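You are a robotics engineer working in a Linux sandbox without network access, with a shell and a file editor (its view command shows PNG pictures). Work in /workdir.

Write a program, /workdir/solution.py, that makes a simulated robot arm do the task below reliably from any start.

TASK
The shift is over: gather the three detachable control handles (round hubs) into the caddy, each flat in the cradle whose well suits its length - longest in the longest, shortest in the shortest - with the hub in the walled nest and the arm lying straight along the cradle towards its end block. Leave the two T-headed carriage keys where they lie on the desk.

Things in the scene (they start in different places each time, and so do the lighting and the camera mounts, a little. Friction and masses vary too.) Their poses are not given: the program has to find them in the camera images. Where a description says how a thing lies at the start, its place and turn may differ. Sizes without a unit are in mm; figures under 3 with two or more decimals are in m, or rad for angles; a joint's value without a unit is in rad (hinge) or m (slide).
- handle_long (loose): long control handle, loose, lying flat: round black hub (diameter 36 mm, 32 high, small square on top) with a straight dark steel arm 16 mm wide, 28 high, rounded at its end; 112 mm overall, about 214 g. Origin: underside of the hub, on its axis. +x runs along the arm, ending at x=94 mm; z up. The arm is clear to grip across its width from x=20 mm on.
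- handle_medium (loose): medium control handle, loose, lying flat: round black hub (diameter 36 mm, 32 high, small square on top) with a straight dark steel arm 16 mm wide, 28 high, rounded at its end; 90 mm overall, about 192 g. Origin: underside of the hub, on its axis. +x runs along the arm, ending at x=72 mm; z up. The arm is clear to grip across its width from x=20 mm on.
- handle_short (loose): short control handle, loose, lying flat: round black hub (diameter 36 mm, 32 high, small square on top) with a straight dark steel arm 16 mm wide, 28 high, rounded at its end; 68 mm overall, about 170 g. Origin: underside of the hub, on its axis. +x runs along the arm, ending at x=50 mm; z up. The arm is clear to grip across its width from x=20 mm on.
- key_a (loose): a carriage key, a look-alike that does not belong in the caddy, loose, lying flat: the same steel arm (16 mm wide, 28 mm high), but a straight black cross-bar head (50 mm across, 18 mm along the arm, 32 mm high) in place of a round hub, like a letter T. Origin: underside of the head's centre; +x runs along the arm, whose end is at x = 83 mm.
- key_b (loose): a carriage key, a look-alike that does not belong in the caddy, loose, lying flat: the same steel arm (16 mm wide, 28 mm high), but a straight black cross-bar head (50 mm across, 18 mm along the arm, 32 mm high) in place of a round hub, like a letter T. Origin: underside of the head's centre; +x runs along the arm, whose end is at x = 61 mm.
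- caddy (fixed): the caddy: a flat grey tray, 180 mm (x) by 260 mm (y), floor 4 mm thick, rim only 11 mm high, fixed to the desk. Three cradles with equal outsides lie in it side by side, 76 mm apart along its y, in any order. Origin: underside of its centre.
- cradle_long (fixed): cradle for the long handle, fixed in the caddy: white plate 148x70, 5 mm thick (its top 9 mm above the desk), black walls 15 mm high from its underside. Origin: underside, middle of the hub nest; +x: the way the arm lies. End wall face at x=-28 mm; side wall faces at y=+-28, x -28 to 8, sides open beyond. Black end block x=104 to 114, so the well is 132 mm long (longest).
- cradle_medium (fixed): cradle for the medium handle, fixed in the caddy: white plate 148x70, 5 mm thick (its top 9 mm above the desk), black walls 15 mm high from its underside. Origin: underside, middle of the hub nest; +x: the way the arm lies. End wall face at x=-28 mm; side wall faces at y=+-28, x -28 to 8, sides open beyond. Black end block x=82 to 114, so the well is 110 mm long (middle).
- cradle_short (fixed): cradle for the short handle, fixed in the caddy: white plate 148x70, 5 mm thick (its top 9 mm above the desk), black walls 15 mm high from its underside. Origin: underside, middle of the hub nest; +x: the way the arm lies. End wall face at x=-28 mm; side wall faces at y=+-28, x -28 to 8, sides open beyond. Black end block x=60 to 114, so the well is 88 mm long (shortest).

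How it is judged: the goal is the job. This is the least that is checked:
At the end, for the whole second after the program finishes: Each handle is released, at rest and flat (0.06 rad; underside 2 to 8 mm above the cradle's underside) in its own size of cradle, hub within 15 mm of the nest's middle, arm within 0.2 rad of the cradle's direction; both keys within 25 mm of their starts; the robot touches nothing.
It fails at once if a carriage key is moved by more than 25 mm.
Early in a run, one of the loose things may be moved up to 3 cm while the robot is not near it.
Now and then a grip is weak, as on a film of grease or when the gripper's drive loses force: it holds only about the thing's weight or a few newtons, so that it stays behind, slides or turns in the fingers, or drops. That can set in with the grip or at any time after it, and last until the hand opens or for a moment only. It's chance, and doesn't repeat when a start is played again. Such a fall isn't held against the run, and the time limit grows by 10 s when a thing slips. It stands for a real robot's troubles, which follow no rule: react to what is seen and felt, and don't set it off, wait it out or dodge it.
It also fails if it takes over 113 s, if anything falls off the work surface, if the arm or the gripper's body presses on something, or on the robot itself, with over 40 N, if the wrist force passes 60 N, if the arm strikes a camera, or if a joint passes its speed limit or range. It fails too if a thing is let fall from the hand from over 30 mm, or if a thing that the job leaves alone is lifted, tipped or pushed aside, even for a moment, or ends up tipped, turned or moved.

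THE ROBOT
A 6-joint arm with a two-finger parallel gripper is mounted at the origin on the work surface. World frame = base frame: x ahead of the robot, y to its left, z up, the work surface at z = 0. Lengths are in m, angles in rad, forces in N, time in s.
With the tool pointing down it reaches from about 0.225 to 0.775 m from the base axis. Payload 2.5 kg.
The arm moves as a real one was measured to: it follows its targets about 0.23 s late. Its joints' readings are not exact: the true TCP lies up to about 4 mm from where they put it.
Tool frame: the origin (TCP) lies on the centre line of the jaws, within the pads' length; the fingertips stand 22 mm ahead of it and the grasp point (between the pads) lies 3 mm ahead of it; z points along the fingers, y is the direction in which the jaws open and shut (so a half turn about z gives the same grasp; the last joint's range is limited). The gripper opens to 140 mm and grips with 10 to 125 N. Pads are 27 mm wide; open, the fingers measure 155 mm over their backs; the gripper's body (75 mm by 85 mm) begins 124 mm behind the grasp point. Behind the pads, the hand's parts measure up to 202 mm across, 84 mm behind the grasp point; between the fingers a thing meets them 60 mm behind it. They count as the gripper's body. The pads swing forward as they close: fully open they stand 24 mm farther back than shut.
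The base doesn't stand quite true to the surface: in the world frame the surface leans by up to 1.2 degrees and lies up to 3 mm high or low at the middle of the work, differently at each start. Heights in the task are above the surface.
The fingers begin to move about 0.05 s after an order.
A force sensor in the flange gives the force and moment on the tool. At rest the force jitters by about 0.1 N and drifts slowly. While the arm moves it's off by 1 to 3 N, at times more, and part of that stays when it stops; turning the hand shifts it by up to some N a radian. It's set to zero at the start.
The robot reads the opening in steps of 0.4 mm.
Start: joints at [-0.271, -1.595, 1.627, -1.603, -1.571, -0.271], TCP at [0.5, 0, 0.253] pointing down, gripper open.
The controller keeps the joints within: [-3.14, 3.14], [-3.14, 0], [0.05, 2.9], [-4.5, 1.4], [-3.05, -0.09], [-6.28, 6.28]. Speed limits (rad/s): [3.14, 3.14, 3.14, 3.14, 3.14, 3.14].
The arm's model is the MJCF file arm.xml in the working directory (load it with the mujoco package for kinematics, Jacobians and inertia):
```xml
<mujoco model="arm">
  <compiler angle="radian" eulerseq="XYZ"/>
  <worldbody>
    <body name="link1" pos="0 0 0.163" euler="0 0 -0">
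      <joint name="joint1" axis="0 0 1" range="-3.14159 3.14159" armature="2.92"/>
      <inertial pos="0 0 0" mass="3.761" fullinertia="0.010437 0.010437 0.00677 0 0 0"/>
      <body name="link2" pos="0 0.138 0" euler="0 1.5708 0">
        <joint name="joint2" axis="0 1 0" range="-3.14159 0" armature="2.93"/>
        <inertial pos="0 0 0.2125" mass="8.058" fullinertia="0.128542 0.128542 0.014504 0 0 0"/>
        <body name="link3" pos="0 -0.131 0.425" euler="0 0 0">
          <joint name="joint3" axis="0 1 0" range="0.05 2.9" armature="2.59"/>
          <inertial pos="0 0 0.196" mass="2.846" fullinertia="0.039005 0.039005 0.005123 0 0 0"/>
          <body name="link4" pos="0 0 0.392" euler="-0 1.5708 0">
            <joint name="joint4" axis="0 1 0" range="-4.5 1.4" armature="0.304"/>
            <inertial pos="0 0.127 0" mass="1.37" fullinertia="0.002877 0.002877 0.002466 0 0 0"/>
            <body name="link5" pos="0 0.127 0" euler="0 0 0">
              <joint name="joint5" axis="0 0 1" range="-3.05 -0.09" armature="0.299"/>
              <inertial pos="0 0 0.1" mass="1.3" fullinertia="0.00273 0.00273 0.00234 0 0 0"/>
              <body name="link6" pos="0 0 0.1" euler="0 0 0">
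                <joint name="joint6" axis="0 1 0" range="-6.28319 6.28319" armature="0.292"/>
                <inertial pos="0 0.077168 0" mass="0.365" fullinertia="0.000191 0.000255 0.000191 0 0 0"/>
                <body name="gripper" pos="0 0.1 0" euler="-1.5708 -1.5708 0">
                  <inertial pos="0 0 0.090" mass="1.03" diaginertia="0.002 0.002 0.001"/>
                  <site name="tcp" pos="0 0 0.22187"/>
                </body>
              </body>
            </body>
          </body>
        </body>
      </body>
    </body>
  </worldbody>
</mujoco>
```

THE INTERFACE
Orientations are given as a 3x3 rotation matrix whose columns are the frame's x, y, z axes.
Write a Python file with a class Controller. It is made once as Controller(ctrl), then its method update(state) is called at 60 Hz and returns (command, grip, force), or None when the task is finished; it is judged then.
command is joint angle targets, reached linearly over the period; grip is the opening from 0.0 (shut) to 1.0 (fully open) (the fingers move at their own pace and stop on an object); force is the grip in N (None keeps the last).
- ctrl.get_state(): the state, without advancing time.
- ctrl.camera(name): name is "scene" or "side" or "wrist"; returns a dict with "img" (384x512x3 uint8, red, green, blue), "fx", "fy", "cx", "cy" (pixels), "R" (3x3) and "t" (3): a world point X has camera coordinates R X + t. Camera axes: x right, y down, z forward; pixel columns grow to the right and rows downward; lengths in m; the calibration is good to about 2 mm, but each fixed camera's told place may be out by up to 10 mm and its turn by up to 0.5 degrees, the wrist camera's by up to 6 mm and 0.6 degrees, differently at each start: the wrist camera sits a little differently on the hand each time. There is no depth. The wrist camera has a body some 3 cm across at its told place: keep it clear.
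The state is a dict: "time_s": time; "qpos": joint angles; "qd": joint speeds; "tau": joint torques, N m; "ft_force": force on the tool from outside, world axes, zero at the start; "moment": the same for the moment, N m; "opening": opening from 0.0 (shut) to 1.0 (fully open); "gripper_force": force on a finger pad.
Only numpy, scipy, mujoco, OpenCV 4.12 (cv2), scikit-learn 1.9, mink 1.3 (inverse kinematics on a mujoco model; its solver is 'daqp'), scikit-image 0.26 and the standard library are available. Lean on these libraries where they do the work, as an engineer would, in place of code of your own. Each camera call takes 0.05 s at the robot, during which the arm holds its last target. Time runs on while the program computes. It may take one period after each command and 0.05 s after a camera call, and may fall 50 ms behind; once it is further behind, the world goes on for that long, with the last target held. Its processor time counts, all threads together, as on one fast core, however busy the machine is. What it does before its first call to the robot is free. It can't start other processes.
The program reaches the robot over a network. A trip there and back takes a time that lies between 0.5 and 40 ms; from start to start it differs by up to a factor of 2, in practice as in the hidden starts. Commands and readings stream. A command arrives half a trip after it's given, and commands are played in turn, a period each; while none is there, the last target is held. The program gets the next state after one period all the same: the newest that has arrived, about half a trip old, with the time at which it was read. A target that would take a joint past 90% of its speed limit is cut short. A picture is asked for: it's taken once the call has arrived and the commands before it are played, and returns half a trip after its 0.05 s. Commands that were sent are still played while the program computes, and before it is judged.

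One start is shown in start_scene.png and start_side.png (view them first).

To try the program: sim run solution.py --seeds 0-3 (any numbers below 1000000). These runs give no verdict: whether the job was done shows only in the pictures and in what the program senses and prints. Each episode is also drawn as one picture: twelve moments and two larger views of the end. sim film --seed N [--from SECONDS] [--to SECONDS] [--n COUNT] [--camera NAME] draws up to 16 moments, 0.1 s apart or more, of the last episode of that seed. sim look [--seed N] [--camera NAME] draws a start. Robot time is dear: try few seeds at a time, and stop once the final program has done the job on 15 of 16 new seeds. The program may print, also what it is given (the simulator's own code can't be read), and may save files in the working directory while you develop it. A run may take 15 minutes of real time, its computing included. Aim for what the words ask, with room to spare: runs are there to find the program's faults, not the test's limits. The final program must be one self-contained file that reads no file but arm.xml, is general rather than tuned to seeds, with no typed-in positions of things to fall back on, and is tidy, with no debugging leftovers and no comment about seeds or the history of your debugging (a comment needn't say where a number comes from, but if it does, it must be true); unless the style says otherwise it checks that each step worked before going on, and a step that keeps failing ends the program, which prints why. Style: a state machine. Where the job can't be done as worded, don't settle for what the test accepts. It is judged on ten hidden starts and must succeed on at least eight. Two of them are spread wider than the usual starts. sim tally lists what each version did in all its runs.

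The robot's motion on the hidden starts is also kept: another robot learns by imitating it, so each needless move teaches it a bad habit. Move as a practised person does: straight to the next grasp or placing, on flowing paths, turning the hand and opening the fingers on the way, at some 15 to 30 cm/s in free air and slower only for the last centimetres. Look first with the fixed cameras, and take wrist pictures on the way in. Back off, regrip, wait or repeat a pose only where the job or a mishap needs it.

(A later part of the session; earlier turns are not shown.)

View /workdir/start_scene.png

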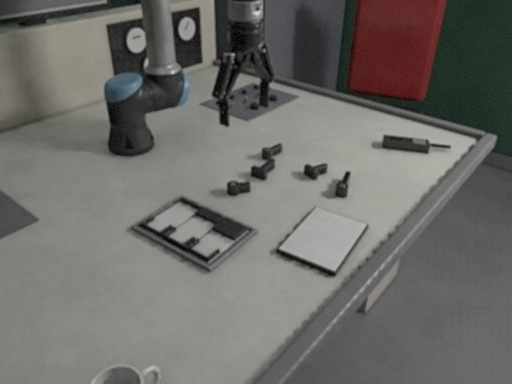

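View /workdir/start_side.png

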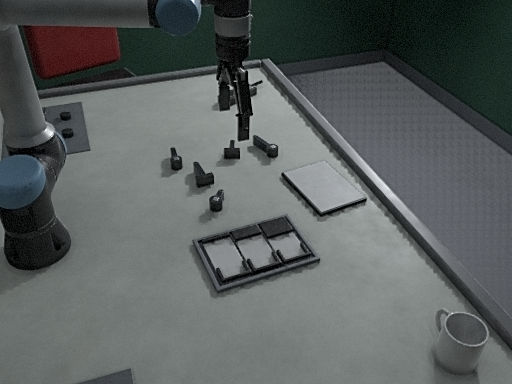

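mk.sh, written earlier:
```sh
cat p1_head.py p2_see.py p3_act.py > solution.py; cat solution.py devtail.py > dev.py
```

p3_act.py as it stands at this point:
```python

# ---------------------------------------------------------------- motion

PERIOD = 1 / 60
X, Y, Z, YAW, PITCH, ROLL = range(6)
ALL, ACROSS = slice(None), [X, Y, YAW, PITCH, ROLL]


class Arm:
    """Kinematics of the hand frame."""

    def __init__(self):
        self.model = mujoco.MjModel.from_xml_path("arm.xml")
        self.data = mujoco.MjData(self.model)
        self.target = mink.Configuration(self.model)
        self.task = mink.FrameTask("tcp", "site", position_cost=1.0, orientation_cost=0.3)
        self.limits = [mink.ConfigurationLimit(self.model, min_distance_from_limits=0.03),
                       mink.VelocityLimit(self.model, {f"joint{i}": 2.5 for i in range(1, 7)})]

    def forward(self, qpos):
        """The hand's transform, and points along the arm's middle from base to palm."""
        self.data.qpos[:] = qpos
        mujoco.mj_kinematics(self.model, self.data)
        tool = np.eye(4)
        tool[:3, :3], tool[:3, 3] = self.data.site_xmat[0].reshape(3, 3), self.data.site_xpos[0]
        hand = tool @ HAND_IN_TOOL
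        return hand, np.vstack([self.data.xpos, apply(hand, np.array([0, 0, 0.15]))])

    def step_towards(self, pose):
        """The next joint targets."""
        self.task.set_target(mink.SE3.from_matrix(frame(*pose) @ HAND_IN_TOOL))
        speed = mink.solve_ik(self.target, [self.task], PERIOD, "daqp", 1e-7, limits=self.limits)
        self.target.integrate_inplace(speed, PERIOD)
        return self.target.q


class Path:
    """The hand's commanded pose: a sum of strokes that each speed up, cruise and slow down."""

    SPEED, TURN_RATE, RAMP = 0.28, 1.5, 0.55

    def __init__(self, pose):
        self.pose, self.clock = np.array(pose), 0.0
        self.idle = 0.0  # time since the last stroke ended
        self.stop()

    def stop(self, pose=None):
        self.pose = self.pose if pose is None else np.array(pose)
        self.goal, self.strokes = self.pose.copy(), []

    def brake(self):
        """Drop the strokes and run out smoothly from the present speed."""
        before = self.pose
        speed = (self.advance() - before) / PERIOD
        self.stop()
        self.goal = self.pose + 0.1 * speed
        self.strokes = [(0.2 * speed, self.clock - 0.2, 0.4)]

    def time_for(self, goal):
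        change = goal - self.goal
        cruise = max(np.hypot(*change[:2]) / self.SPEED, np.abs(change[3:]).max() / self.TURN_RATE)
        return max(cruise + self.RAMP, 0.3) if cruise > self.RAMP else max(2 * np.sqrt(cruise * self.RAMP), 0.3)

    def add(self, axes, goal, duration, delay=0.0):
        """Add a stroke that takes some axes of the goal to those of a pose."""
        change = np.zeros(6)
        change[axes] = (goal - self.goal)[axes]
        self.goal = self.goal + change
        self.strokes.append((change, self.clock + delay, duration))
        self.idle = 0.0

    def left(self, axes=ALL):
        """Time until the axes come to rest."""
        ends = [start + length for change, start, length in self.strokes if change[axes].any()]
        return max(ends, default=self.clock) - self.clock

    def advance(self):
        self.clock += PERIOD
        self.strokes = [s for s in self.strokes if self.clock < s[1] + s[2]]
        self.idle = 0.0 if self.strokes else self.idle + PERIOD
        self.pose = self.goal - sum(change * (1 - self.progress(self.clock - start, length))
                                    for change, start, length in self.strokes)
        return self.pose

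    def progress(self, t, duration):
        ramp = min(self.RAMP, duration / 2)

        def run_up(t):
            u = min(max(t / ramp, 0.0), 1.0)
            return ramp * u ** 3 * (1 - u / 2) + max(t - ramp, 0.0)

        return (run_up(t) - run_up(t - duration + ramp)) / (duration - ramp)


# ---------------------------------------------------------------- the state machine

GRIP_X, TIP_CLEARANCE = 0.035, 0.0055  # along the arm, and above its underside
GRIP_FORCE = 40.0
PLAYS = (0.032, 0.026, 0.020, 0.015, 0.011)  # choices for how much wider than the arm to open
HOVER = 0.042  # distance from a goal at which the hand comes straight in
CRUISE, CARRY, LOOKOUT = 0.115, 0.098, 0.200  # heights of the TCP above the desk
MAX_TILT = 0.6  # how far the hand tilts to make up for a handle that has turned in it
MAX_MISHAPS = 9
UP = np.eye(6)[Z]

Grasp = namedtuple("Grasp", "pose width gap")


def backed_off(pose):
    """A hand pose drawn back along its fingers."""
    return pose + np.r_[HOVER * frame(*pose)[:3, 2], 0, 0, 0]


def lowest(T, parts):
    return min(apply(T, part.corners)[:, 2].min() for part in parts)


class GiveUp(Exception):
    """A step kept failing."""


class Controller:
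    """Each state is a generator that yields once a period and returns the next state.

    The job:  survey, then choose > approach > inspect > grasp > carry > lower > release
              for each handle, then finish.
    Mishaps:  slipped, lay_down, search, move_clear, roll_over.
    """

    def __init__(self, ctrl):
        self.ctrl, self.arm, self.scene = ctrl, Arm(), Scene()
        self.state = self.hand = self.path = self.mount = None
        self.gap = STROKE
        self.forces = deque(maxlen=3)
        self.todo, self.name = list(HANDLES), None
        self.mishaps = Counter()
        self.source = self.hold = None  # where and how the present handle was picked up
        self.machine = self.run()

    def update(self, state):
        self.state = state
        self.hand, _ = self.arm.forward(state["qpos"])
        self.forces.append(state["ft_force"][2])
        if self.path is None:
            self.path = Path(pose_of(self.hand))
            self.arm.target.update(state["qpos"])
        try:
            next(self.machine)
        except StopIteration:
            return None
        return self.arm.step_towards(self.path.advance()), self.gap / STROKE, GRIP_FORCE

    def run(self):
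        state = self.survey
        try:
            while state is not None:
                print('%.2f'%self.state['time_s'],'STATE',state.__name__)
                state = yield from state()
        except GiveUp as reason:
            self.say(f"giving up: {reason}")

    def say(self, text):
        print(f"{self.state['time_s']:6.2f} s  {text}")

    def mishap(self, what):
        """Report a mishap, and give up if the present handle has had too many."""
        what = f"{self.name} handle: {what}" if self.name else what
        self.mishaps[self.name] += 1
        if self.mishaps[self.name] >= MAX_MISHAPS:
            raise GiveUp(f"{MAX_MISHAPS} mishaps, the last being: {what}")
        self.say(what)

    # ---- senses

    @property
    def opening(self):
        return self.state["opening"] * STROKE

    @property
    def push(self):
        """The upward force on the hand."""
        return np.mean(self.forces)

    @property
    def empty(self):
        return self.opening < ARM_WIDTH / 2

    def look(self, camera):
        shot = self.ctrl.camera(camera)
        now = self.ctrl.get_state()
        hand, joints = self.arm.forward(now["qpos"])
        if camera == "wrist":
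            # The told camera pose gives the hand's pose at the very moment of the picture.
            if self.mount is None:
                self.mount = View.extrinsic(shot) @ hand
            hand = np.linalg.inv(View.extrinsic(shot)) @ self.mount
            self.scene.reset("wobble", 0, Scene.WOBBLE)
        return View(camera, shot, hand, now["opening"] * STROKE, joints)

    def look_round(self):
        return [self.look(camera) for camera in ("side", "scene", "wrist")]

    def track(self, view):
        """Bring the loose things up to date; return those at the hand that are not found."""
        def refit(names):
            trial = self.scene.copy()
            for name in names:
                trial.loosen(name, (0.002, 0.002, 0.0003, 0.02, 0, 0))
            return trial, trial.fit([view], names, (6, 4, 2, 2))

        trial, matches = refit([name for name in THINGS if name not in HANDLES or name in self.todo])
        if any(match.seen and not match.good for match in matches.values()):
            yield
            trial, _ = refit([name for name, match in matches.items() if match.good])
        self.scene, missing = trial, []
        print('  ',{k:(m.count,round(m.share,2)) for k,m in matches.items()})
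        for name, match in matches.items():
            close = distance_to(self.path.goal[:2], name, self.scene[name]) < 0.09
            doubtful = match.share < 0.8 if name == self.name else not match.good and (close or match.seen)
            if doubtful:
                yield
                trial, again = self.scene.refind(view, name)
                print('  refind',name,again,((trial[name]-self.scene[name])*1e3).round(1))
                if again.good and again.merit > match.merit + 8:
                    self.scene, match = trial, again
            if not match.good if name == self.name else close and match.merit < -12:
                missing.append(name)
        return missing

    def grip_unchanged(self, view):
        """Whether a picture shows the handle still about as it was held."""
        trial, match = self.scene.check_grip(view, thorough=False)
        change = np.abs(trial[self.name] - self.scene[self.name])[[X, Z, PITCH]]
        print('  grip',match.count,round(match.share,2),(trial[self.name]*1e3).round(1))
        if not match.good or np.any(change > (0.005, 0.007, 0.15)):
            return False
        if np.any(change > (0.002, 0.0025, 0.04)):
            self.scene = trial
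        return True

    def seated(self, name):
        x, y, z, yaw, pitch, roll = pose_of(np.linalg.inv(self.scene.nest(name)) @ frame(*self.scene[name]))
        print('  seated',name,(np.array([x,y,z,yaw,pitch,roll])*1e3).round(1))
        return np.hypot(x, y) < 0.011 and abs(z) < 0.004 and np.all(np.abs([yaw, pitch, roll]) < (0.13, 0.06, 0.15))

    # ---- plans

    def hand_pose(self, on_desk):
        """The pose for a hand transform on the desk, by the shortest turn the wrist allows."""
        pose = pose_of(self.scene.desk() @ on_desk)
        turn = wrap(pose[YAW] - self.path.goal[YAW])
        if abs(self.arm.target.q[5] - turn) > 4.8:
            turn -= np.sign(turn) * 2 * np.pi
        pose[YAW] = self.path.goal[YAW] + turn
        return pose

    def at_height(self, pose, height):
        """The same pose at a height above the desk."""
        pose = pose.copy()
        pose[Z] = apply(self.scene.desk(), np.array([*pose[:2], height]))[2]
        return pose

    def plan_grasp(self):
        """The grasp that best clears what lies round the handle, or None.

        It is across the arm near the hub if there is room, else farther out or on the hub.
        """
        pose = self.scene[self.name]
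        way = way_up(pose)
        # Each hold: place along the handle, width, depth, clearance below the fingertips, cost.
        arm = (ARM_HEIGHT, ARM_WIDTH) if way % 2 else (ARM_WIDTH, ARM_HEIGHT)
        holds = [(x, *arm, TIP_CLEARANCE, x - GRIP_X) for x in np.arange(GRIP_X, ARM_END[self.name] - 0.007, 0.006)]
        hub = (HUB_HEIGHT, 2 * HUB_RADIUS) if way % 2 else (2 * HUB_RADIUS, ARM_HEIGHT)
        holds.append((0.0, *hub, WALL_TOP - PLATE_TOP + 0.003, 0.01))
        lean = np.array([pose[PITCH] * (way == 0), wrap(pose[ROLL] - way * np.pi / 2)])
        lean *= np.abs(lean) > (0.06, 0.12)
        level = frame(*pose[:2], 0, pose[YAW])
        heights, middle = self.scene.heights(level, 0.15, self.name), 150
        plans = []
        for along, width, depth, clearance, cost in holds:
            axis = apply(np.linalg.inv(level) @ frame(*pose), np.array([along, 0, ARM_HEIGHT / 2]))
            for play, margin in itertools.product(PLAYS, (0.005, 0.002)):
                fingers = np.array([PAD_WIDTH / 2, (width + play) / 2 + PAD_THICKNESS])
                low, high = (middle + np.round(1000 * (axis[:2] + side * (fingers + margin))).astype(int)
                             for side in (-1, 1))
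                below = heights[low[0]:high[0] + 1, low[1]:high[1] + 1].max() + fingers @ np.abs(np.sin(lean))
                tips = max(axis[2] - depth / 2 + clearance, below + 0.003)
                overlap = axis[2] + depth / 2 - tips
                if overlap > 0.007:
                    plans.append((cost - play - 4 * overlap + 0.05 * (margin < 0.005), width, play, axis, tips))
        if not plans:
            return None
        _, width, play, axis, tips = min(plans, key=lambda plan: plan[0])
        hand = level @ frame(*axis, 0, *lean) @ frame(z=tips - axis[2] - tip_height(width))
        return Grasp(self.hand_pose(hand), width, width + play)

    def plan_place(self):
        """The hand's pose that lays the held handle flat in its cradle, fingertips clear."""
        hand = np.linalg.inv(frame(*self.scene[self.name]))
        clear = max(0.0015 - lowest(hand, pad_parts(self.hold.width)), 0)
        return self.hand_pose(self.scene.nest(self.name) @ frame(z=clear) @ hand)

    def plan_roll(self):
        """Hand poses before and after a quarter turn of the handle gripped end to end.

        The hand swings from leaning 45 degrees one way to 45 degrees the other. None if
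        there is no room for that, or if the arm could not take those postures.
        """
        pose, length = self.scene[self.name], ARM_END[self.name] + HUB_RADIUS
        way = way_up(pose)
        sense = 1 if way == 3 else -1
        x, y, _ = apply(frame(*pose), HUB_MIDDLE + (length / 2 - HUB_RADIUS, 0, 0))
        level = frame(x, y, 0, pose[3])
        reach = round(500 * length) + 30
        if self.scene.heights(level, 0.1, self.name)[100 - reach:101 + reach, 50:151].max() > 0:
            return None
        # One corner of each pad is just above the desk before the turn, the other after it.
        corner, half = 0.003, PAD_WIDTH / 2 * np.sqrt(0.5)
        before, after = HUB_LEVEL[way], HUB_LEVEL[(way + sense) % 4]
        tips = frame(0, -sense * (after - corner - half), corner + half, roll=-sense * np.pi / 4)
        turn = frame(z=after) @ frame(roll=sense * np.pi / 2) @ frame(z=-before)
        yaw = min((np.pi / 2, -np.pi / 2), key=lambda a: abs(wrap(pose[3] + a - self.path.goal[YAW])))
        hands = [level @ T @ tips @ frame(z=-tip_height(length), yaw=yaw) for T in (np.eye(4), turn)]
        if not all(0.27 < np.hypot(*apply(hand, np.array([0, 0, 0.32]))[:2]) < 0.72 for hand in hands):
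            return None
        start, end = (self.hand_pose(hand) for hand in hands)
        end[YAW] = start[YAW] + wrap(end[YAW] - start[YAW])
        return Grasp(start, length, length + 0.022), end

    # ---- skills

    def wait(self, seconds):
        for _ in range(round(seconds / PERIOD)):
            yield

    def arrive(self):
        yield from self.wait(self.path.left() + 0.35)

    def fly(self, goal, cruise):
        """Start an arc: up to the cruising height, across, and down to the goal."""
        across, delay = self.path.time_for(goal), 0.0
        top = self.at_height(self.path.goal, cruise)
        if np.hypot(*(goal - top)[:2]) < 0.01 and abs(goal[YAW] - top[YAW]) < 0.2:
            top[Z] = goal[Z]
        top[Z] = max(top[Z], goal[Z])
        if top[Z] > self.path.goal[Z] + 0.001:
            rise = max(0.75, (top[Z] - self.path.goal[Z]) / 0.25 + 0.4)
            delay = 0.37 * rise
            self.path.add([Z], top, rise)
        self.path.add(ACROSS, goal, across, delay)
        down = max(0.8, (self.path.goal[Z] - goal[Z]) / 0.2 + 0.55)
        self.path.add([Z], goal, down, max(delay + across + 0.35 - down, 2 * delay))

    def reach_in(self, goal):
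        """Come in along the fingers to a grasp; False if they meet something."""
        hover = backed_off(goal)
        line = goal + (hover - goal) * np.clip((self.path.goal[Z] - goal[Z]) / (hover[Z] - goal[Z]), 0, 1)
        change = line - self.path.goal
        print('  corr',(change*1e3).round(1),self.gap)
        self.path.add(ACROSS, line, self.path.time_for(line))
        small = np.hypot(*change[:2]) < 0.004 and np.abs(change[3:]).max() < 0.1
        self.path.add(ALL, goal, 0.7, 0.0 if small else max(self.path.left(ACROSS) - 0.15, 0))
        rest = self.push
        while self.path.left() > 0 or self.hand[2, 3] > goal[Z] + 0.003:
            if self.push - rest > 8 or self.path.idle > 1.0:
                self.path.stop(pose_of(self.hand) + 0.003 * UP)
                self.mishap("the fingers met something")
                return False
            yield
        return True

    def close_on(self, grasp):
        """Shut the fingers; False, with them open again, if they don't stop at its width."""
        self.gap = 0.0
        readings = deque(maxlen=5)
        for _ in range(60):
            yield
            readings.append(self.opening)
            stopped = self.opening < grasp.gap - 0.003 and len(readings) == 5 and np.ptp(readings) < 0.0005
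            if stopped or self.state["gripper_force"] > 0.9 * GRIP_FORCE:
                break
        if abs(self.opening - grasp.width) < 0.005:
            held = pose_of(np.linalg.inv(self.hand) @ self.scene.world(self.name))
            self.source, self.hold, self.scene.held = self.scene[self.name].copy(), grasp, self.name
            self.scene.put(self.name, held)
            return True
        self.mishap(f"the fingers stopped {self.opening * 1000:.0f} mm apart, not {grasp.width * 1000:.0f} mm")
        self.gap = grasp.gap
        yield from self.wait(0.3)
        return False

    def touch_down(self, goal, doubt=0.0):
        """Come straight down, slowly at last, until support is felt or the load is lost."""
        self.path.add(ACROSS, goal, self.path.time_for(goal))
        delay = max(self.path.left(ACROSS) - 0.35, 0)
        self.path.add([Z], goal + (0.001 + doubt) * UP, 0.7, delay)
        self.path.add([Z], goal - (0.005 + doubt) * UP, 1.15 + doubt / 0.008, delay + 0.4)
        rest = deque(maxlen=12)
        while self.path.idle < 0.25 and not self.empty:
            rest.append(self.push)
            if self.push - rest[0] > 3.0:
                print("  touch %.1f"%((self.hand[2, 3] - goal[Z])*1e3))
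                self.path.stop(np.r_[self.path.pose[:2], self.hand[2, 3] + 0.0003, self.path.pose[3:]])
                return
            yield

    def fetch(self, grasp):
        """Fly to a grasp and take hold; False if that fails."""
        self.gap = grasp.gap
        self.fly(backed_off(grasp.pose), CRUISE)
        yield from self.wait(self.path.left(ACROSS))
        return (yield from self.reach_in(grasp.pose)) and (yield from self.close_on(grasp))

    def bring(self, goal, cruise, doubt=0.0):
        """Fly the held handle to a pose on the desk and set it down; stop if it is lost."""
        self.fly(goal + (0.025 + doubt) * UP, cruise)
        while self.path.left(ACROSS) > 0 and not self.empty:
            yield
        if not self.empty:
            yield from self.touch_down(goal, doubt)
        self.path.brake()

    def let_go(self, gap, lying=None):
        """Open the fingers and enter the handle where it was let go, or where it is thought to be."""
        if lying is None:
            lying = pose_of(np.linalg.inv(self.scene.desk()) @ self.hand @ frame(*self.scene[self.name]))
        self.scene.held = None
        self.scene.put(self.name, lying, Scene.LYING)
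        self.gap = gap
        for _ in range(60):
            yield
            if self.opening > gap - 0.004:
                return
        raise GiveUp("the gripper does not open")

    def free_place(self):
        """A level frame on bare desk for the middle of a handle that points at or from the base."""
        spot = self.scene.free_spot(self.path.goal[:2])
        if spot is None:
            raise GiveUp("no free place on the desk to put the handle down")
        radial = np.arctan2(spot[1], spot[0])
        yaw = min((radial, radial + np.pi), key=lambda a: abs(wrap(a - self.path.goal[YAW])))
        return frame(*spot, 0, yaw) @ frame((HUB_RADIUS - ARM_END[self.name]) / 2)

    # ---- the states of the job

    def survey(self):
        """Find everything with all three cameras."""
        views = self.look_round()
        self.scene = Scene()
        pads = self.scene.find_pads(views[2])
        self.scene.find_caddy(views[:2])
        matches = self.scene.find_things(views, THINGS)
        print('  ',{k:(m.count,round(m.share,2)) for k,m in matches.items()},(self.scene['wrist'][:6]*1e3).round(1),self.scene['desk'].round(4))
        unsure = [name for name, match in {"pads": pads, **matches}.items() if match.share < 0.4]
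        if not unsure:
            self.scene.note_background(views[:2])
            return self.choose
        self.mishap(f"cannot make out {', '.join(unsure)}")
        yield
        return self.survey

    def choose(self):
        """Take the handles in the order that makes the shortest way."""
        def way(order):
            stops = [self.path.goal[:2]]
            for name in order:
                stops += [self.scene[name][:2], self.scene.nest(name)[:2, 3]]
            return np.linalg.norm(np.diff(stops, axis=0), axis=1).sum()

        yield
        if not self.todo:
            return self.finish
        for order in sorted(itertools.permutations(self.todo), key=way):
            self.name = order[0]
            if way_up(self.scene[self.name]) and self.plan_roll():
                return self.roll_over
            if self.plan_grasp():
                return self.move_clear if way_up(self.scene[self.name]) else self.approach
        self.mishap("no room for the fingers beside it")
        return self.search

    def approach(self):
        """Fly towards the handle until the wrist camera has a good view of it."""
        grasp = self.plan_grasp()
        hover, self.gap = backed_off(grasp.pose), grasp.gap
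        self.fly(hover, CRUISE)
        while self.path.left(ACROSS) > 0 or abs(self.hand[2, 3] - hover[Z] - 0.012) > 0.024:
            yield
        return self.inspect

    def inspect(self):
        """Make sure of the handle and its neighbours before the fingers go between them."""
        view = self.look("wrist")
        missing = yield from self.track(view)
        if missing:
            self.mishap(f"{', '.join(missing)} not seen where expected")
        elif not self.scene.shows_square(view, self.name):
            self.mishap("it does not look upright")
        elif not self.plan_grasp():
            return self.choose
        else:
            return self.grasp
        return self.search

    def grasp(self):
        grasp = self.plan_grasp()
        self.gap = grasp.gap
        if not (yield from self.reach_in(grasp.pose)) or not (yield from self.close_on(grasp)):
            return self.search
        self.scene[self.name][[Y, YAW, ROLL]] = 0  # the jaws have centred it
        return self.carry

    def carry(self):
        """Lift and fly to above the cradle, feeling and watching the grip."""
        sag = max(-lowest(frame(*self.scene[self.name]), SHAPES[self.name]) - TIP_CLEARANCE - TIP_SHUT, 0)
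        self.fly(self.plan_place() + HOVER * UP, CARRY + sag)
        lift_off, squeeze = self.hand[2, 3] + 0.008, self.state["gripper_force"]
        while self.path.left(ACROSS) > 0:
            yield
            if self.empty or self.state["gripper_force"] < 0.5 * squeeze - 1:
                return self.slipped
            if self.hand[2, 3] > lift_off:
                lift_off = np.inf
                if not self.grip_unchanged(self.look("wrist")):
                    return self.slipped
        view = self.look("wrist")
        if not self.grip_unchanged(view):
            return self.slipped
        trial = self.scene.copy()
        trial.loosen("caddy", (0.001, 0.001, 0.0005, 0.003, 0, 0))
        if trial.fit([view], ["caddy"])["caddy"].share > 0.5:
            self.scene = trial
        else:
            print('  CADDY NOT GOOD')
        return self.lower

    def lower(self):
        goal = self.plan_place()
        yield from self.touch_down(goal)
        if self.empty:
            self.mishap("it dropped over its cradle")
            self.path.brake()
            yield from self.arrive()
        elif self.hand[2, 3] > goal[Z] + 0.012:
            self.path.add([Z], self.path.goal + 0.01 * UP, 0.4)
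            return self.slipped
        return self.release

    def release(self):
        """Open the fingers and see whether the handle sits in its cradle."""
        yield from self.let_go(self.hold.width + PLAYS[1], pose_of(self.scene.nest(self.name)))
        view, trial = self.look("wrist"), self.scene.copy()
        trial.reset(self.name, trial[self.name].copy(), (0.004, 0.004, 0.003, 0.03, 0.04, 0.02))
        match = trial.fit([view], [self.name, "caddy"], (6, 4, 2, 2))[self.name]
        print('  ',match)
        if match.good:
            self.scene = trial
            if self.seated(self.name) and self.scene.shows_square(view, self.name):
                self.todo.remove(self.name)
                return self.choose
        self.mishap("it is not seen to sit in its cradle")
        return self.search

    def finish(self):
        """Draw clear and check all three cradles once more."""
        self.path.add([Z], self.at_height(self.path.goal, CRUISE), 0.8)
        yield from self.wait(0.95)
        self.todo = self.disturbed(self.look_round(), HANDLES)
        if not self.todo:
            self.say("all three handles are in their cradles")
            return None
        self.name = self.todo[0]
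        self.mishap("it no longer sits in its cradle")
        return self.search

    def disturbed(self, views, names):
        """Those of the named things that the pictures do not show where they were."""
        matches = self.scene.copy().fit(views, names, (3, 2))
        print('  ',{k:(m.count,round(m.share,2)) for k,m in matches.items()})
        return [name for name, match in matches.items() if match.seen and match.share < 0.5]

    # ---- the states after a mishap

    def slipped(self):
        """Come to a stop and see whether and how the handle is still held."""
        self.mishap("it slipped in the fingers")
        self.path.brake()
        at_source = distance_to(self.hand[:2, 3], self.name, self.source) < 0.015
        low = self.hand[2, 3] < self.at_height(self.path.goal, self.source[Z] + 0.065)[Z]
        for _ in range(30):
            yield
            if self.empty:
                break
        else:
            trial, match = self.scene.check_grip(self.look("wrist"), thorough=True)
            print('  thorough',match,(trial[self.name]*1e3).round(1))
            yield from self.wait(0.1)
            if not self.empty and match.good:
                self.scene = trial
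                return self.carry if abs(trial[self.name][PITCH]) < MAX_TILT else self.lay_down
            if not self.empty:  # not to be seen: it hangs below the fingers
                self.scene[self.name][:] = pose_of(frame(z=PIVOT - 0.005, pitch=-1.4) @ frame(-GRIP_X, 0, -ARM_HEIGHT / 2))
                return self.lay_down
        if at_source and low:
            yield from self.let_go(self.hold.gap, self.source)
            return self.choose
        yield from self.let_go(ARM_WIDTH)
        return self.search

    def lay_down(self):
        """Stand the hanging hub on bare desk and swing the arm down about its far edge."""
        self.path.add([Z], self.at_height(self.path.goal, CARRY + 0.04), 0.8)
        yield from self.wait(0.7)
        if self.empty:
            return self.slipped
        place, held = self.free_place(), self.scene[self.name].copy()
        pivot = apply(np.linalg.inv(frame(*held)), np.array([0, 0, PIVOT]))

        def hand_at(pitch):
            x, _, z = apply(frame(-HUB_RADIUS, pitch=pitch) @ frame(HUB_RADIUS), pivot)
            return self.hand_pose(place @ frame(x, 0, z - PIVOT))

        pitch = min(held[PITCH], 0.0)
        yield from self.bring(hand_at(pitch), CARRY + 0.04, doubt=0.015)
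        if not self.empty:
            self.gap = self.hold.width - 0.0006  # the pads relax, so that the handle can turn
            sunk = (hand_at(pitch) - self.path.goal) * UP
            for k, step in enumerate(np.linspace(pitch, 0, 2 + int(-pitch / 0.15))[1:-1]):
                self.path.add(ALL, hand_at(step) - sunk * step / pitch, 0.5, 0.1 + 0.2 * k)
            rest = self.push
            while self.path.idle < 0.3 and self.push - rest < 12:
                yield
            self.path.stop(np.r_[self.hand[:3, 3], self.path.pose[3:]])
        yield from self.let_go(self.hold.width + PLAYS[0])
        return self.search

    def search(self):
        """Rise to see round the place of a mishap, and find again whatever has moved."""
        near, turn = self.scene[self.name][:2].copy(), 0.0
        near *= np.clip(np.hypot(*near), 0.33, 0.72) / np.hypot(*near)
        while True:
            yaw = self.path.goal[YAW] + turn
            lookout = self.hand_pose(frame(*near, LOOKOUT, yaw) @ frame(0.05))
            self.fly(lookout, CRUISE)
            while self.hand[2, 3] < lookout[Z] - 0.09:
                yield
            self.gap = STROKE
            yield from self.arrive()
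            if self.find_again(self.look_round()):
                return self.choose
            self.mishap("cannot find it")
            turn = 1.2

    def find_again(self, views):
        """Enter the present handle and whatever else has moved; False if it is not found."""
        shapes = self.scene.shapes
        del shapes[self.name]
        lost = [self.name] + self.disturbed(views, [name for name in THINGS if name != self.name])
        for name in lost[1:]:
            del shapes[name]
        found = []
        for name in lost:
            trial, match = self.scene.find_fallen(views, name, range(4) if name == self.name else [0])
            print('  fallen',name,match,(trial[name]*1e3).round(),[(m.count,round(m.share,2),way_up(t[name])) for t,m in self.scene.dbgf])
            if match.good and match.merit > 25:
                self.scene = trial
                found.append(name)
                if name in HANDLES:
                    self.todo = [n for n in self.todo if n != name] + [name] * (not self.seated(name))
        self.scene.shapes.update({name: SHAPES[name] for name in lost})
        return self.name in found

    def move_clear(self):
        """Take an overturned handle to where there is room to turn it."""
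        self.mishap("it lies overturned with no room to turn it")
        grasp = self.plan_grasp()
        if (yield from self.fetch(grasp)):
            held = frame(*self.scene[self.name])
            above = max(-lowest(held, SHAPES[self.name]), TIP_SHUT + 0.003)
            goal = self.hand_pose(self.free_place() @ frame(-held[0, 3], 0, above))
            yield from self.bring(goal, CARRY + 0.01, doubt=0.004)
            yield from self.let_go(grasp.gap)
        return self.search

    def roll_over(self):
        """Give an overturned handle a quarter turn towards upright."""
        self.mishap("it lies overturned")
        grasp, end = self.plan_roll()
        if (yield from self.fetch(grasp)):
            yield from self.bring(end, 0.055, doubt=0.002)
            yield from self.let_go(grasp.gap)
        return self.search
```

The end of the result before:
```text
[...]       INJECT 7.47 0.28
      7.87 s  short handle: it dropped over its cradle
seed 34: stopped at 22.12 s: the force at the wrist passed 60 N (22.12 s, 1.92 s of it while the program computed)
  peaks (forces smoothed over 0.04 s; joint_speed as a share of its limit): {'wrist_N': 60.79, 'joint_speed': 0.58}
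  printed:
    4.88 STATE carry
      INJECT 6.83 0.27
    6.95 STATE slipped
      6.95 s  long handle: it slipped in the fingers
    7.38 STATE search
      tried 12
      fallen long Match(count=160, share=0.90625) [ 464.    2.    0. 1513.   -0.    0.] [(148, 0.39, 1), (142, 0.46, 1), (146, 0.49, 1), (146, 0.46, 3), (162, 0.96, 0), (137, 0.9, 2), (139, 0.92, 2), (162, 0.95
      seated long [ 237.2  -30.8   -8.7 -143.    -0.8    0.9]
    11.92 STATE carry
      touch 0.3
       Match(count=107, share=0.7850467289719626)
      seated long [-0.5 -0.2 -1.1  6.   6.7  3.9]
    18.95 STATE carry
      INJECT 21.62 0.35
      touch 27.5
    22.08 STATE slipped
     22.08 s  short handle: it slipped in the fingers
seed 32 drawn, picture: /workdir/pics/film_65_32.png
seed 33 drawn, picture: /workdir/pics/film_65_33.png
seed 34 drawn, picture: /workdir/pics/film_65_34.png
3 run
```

```bash
cd /workdir; python - <<'E'
s=open('p3_act.py').read()
s=s.replace("GRIP_FORCE = 40.0","GRIP_FORCE = 22.0  # ample for the weight, yet a handle that strikes something gives way")
s=s.replace('''    @property
    def empty(self):
        return self.opening < ARM_WIDTH / 2
''','''    @property
    def empty(self):
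        return self.opening < ARM_WIDTH / 2

    @property
    def slipping(self):
        """Whether the squeeze or the opening has changed since the grip was last known good."""
        squeeze, opening = self.good_grip
        return self.state["gripper_force"] < 0.7 * squeeze - 1 or self.opening < opening - 0.0015

    def accept_grip(self):
        self.good_grip = min(self.state["gripper_force"], GRIP_FORCE), self.opening
''')
s=s.replace("        self.machine = self.run()","        self.good_grip = None\n        self.machine = self.run()")
s=s.replace('''            self.scene.put(self.name, held)
''','''            self.scene.put(self.name, held)
            self.accept_grip()
''')
s=s.replace('''        lift_off, squeeze = self.hand[2, 3] + 0.008, self.state["gripper_force"]
''','''        lift_off = self.hand[2, 3] + 0.008
''').replace('''if self.empty or self.state["gripper_force"] < 0.5 * squeeze - 1:''','''if self.slipping:''')
s=s.replace('''    def fly(self''','''    def halt(self):
        """Stop a descent short: the arm lags its target, so put the target as far above it."""
        lag = max(self.hand[2, 3] - self.path.pose[Z], 0)
        self.path.stop(np.r_[self.path.pose[:2], self.hand[2, 3] + 0.6 * lag, self.path.pose[3:]])

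    def fly(self''')
s=s.replace("self.path.stop(pose_of(self.hand) + 0.003 * UP)","self.halt()")
a=s.index("    def touch_down(");b=s.index("    def fetch(")
s=s[:a]+'''    def touch_down(self, goal, doubt=0.0):
        """Come straight down, slowly at last, until support is felt; False if cut short."""
        self.path.add(ACROSS, goal, self.path.time_for(goal))
        delay = max(self.path.left(ACROSS) - 0.35, 0)
        self.path.add([Z], goal + (0.001 + doubt) * UP, 0.85, delay)
        self.path.add([Z], goal - (0.005 + doubt) * UP, 1.15 + doubt / 0.008, delay + 0.5)
        rest = deque(maxlen=12)
        while self.path.idle < 0.25:
            rest.append(self.push)
            high = self.hand[2, 3] > goal[Z] + 0.010 + doubt
            if self.push - rest[0] > 3.0 or self.empty or high and self.slipping:
                print("  touch %.1f"%((self.hand[2, 3] - goal[Z])*1e3))
                self.halt()
                return not high
            yield
        return True

'''+s[b:]
s=s.replace('''            yield from self.touch_down(goal, doubt)
        self.path.brake()
''','''            self.accept_grip()
            if not (yield from self.touch_down(goal, doubt)):
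                yield from self.wait(0.5)
                if not self.empty:
                    self.accept_grip()
                    yield from self.touch_down(goal, max(self.path.goal[Z] - goal[Z], 0) / 2 + doubt)
        self.path.brake()
''')
a=s.index("    def lower(");b=s.index("    def release(")
s=s[:a]+'''    def lower(self):
        return self.release if (yield from self.touch_down(self.plan_place())) else self.slipped

'''+s[b:]
s=s.replace('''                self.scene = trial
                return self.carry if''','''                self.scene = trial
                self.accept_grip()
                return self.carry if''')
s=s.replace('''        if at_source and low:
''','''        if np.hypot(*(self.plan_place() - self.path.goal)[:2]) < 0.01:
            yield from self.wait(0.4)
            return self.release
        if at_source and low:
''')
s=s.replace("self.path.add([Z], goal + (0.001 + doubt) * UP, 0.85, delay)","self.path.add([Z], np.minimum(goal + (0.001 + doubt) * UP, self.path.goal), 0.85, delay)")
open('p3_act.py','w').write(s)
E
FRAC="(.85,1.15)" DUR="r.uniform(.15,.4)" sh mk.sh; sim run drop.py --seeds 33-36 > r.txt; cut -c1-210 r.txt | grep -vE "square|corr|STATE (choose|inspect|release|grasp|approach|survey)|  grip |level|^ +\{|refind"
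```

```text
seed 33: ran (34.8 s, 2.76 s of it while the program computed)
  peaks (forces smoothed over 0.04 s; joint_speed as a share of its limit): {'wrist_N': 14.61, 'joint_speed': 0.61}
  printed:
    4.47 STATE carry
    7.43 STATE lower
      INJECT 7.53 0.18
      touch 49.9
    7.61 STATE slipped
      7.61 s  short handle: it slipped in the fingers
       Match(count=70, share=0.17142857142857143)
      8.47 s  short handle: it is not seen to sit in its cradle
    8.47 STATE search
      tried 12
      fallen short Match(count=109, share=0.926605504587156) [ 442. -283.    9. 1440.   -0.    0.] [(90, 0.61, 3), (93, 0.57, 3), (79, 0.9, 2), (107, 0.98, 0), (80, 1.0, 2), (80, 1.0, 2), (108, 0.97, 0), (108, 
      seated short [10.7  2.9 -0.1 21.3 -1.5  0.3]
    13.97 STATE carry
    16.25 STATE lower
      INJECT 16.77 0.34
      touch 33.3
    16.85 STATE slipped
     16.85 s  long handle: it slipped in the fingers
       Match(count=89, share=0.8089887640449438)
      seated long [-0.5  0.7  0.6 10.5  0.1 -2.2]
    21.78 STATE carry
    24.39 STATE lower
      INJECT 24.48 0.32
      touch 50.0
    24.57 STATE slipped
     24.57 s  medium handle: it slipped in the fingers
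       Match(count=84, share=0.4166666666666667)
     25.58 s  medium handle: it is not seen to sit in its cradle
    25.58 STATE search
      tried 12
      fallen medium Match(count=140, share=0.9285714285714286) [ 519. -299.    9. 1433.   -0.    0.] [(115, 0.44, 3), (130, 0.42, 0), (118, 0.42, 3), (124, 0.45, 1), (127, 0.47, 1), (97, 0.49, 2), (107, 0.96, 2
      seated medium [ 5.6  0.9 -0.4 12.6 -2.   0.5]
    30.02 STATE carry
    30.68 STATE lower
      touch -0.5
       Match(count=85, share=0.8941176470588236)
      seated short [-0.9 -0.4 -0.8 21.3  8.7  7.2]
    32.25 STATE finish
     33.20 s  all three handles are in their cradles
    log 960191
seed 34: ran (30.89 s, 3.18 s of it while the program computed)
  peaks (forces smoothed over 0.04 s; joint_speed as a share of its limit): {'wrist_N': 5.55, 'joint_speed': 0.58}
  printed:
    4.83 STATE carry
    7.93 STATE lower
      INJECT 8.07 0.18
      touch 52.2
    8.17 STATE slipped
      8.17 s  long handle: it slipped in the fingers
       Match(count=91, share=0.2857142857142857)
      9.05 s  long handle: it is not seen to sit in its cradle
    9.05 STATE search
      tried 24
      fallen long Match(count=146, share=0.9315068493150684) [ 455. -229.    9. 1653.    0.    0.] [(132, 0.39, 1), (123, 0.46, 3), (134, 0.43, 1), (137, 0.42, 1), (144, 0.97, 0), (116, 0.97, 2), (117, 0.97, 2)
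      seated long [ 7.  -2.1  0.1 -4.6 -1.1  0.8]
    15.22 STATE carry
    17.72 STATE lower
      INJECT 18.09 0.32
      touch 42.7
    18.19 STATE slipped
     18.19 s  short handle: it slipped in the fingers
       Match(count=68, share=0.8676470588235294)
      seated short [ 2.3  0.  -0.4 17.6 14.1  3.6]
    22.34 STATE carry
    24.44 STATE lower
      INJECT 24.64 0.29
      touch 50.0
    24.74 STATE slipped
     24.74 s  medium handle: it slipped in the fingers
       Match(count=79, share=0.45569620253164556)
     25.74 s  medium handle: it is not seen to sit in its cradle
    25.74 STATE search
      tried 26
      fallen medium Match(count=118, share=0.9830508474576272) [ 377. -238.    9. 1671.   -0.    0.] [(103, 0.53, 3), (100, 0.52, 3), (92, 1.0, 2), (120, 0.99, 0), (91, 0.99, 2), (120, 0.99, 0), (91, 0.98, 2), 
      seated medium [ 5.2  0.   0.1 11.  -2.   0.6]
    28.28 STATE finish
     29.23 s  all three handles are in their cradles
    log 810171
seed 35: ran (29.21 s, 2.94 s of it while the program computed)
  peaks (forces smoothed over 0.04 s; joint_speed as a share of its limit): {'wrist_N': 5.85, 'joint_speed': 0.59}
  printed:
    4.42 STATE carry
    7.14 STATE lower
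      INJECT 7.36 0.29
      touch 48.7
    7.46 STATE slipped
      7.46 s  medium handle: it slipped in the fingers
       Match(count=79, share=0.569620253164557)
      8.44 s  medium handle: it is not seen to sit in its cradle
    8.44 STATE search
      tried 18
      fallen medium Match(count=112, share=0.9642857142857143) [ 467. -230.    9. 1850.   -0.    0.] [(101, 0.42, 3), (113, 0.42, 1), (108, 0.43, 1), (117, 0.44, 3), (100, 0.5, 3), (105, 0.48, 1), (84, 0.98, 2)
      seated medium [ 6.9  0.2 -0.3 11.9 -0.2  0.7]
    13.63 STATE carry
    15.38 STATE lower
      INJECT 15.87 0.39
      touch 35.2
    15.97 STATE slipped
     15.97 s  short handle: it slipped in the fingers
       Match(count=67, share=0.9104477611940298)
      seated short [ 3.5 -0.7  0.7 63.9  2.6  9.9]
    20.70 STATE carry
      INJECT 23.17 0.21
    23.27 STATE slipped
     23.27 s  long handle: it slipped in the fingers
       Match(count=82, share=0.4878048780487805)
     24.17 s  long handle: it is not seen to sit in its cradle
    24.17 STATE search
      tried 26
      fallen long Match(count=141, share=0.9858156028368794) [ 395. -247.    9. 1822.   -0.    0.] [(124, 0.4, 1), (115, 0.45, 3), (110, 0.46, 3), (115, 0.46, 3), (124, 0.42, 1), (122, 0.46, 1), (105, 0.96, 2),
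      seated long [  9.3  -1.9  -0.3 -17.3  -0.8   0.5]
    26.63 STATE finish
     27.58 s  all three handles are in their cradles
    log 201514
seed 36: ran (31.42 s, 4.28 s of it while the program computed)
  peaks (forces smoothed over 0.04 s; joint_speed as a share of its limit): {'wrist_N': 6.15, 'joint_speed': 0.58}
  printed:
    4.28 STATE carry
    6.45 STATE lower
      INJECT 6.57 0.33
      touch 51.4
    6.67 STATE slipped
      6.67 s  long handle: it slipped in the fingers
       Match(count=84, share=0.5)
      7.70 s  long handle: it is not seen to sit in its cradle
    7.70 STATE search
      tried 12
      fallen long Match(count=144, share=0.9583333333333334) [ 599. -215.    9. 1501.   -0.   -0.] [(137, 0.41, 1), (118, 0.48, 3), (123, 0.46, 3), (124, 0.54, 1), (125, 0.52, 1), (129, 0.53, 1), (112, 0.97, 2)
      seated long [ 7.  -2.1  0.  -8.  -0.7 -0.2]
      tried 80
      fallen short Match(count=56, share=0.9107142857142857) [ 627.  294.   -0. 1191.    0.   -0.] [(53, 0.92, 0), (55, 0.95, 0), (53, 0.94, 0), (53, 0.92, 0), (53, 0.92, 0), (53, 0.94, 0), (53, 0.94, 0), (53, 
      seated short [ 5.164e+02 -7.400e+01 -8.800e+00 -3.185e+02 -3.000e-01  2.000e-01]
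    15.32 STATE carry
    18.12 STATE lower
      INJECT 18.73 0.29
      touch 26.6
    18.82 STATE slipped
     18.82 s  short handle: it slipped in the fingers
       Match(count=72, share=0.8333333333333334)
      seated short [ 2.2  0.7 -0.3  1.5  9.   2.8]
    23.19 STATE carry
    25.32 STATE lower
      INJECT 25.49 0.19
      touch 49.0
    25.59 STATE slipped
     25.59 s  medium handle: it slipped in the fingers
       Match(count=80, share=0.4375)
     26.49 s  medium handle: it is not seen to sit in its cradle
    26.49 STATE search
      tried 12
      fallen medium Match(count=119, share=0.9663865546218487) [ 445. -205.    9. 1520.    0.   -0.] [(104, 0.38, 1), (106, 0.52, 1), (111, 0.39, 1), (97, 0.58, 3), (103, 0.56, 3), (104, 0.59, 3), (87, 0.98, 2)
      seated medium [ 7.9  0.3 -0.4  8.9 -0.7  0.6]
    28.82 STATE finish
     29.77 s  all three handles are in their cradles
    log 787898
seed 33 drawn, picture: /workdir/pics/film_69_33.png
seed 34 drawn, picture: /workdir/pics/film_69_34.png
seed 35 drawn, picture: /workdir/pics/film_69_35.png
seed 36 drawn, picture: /workdir/pics/film_69_36.png
4 run
```

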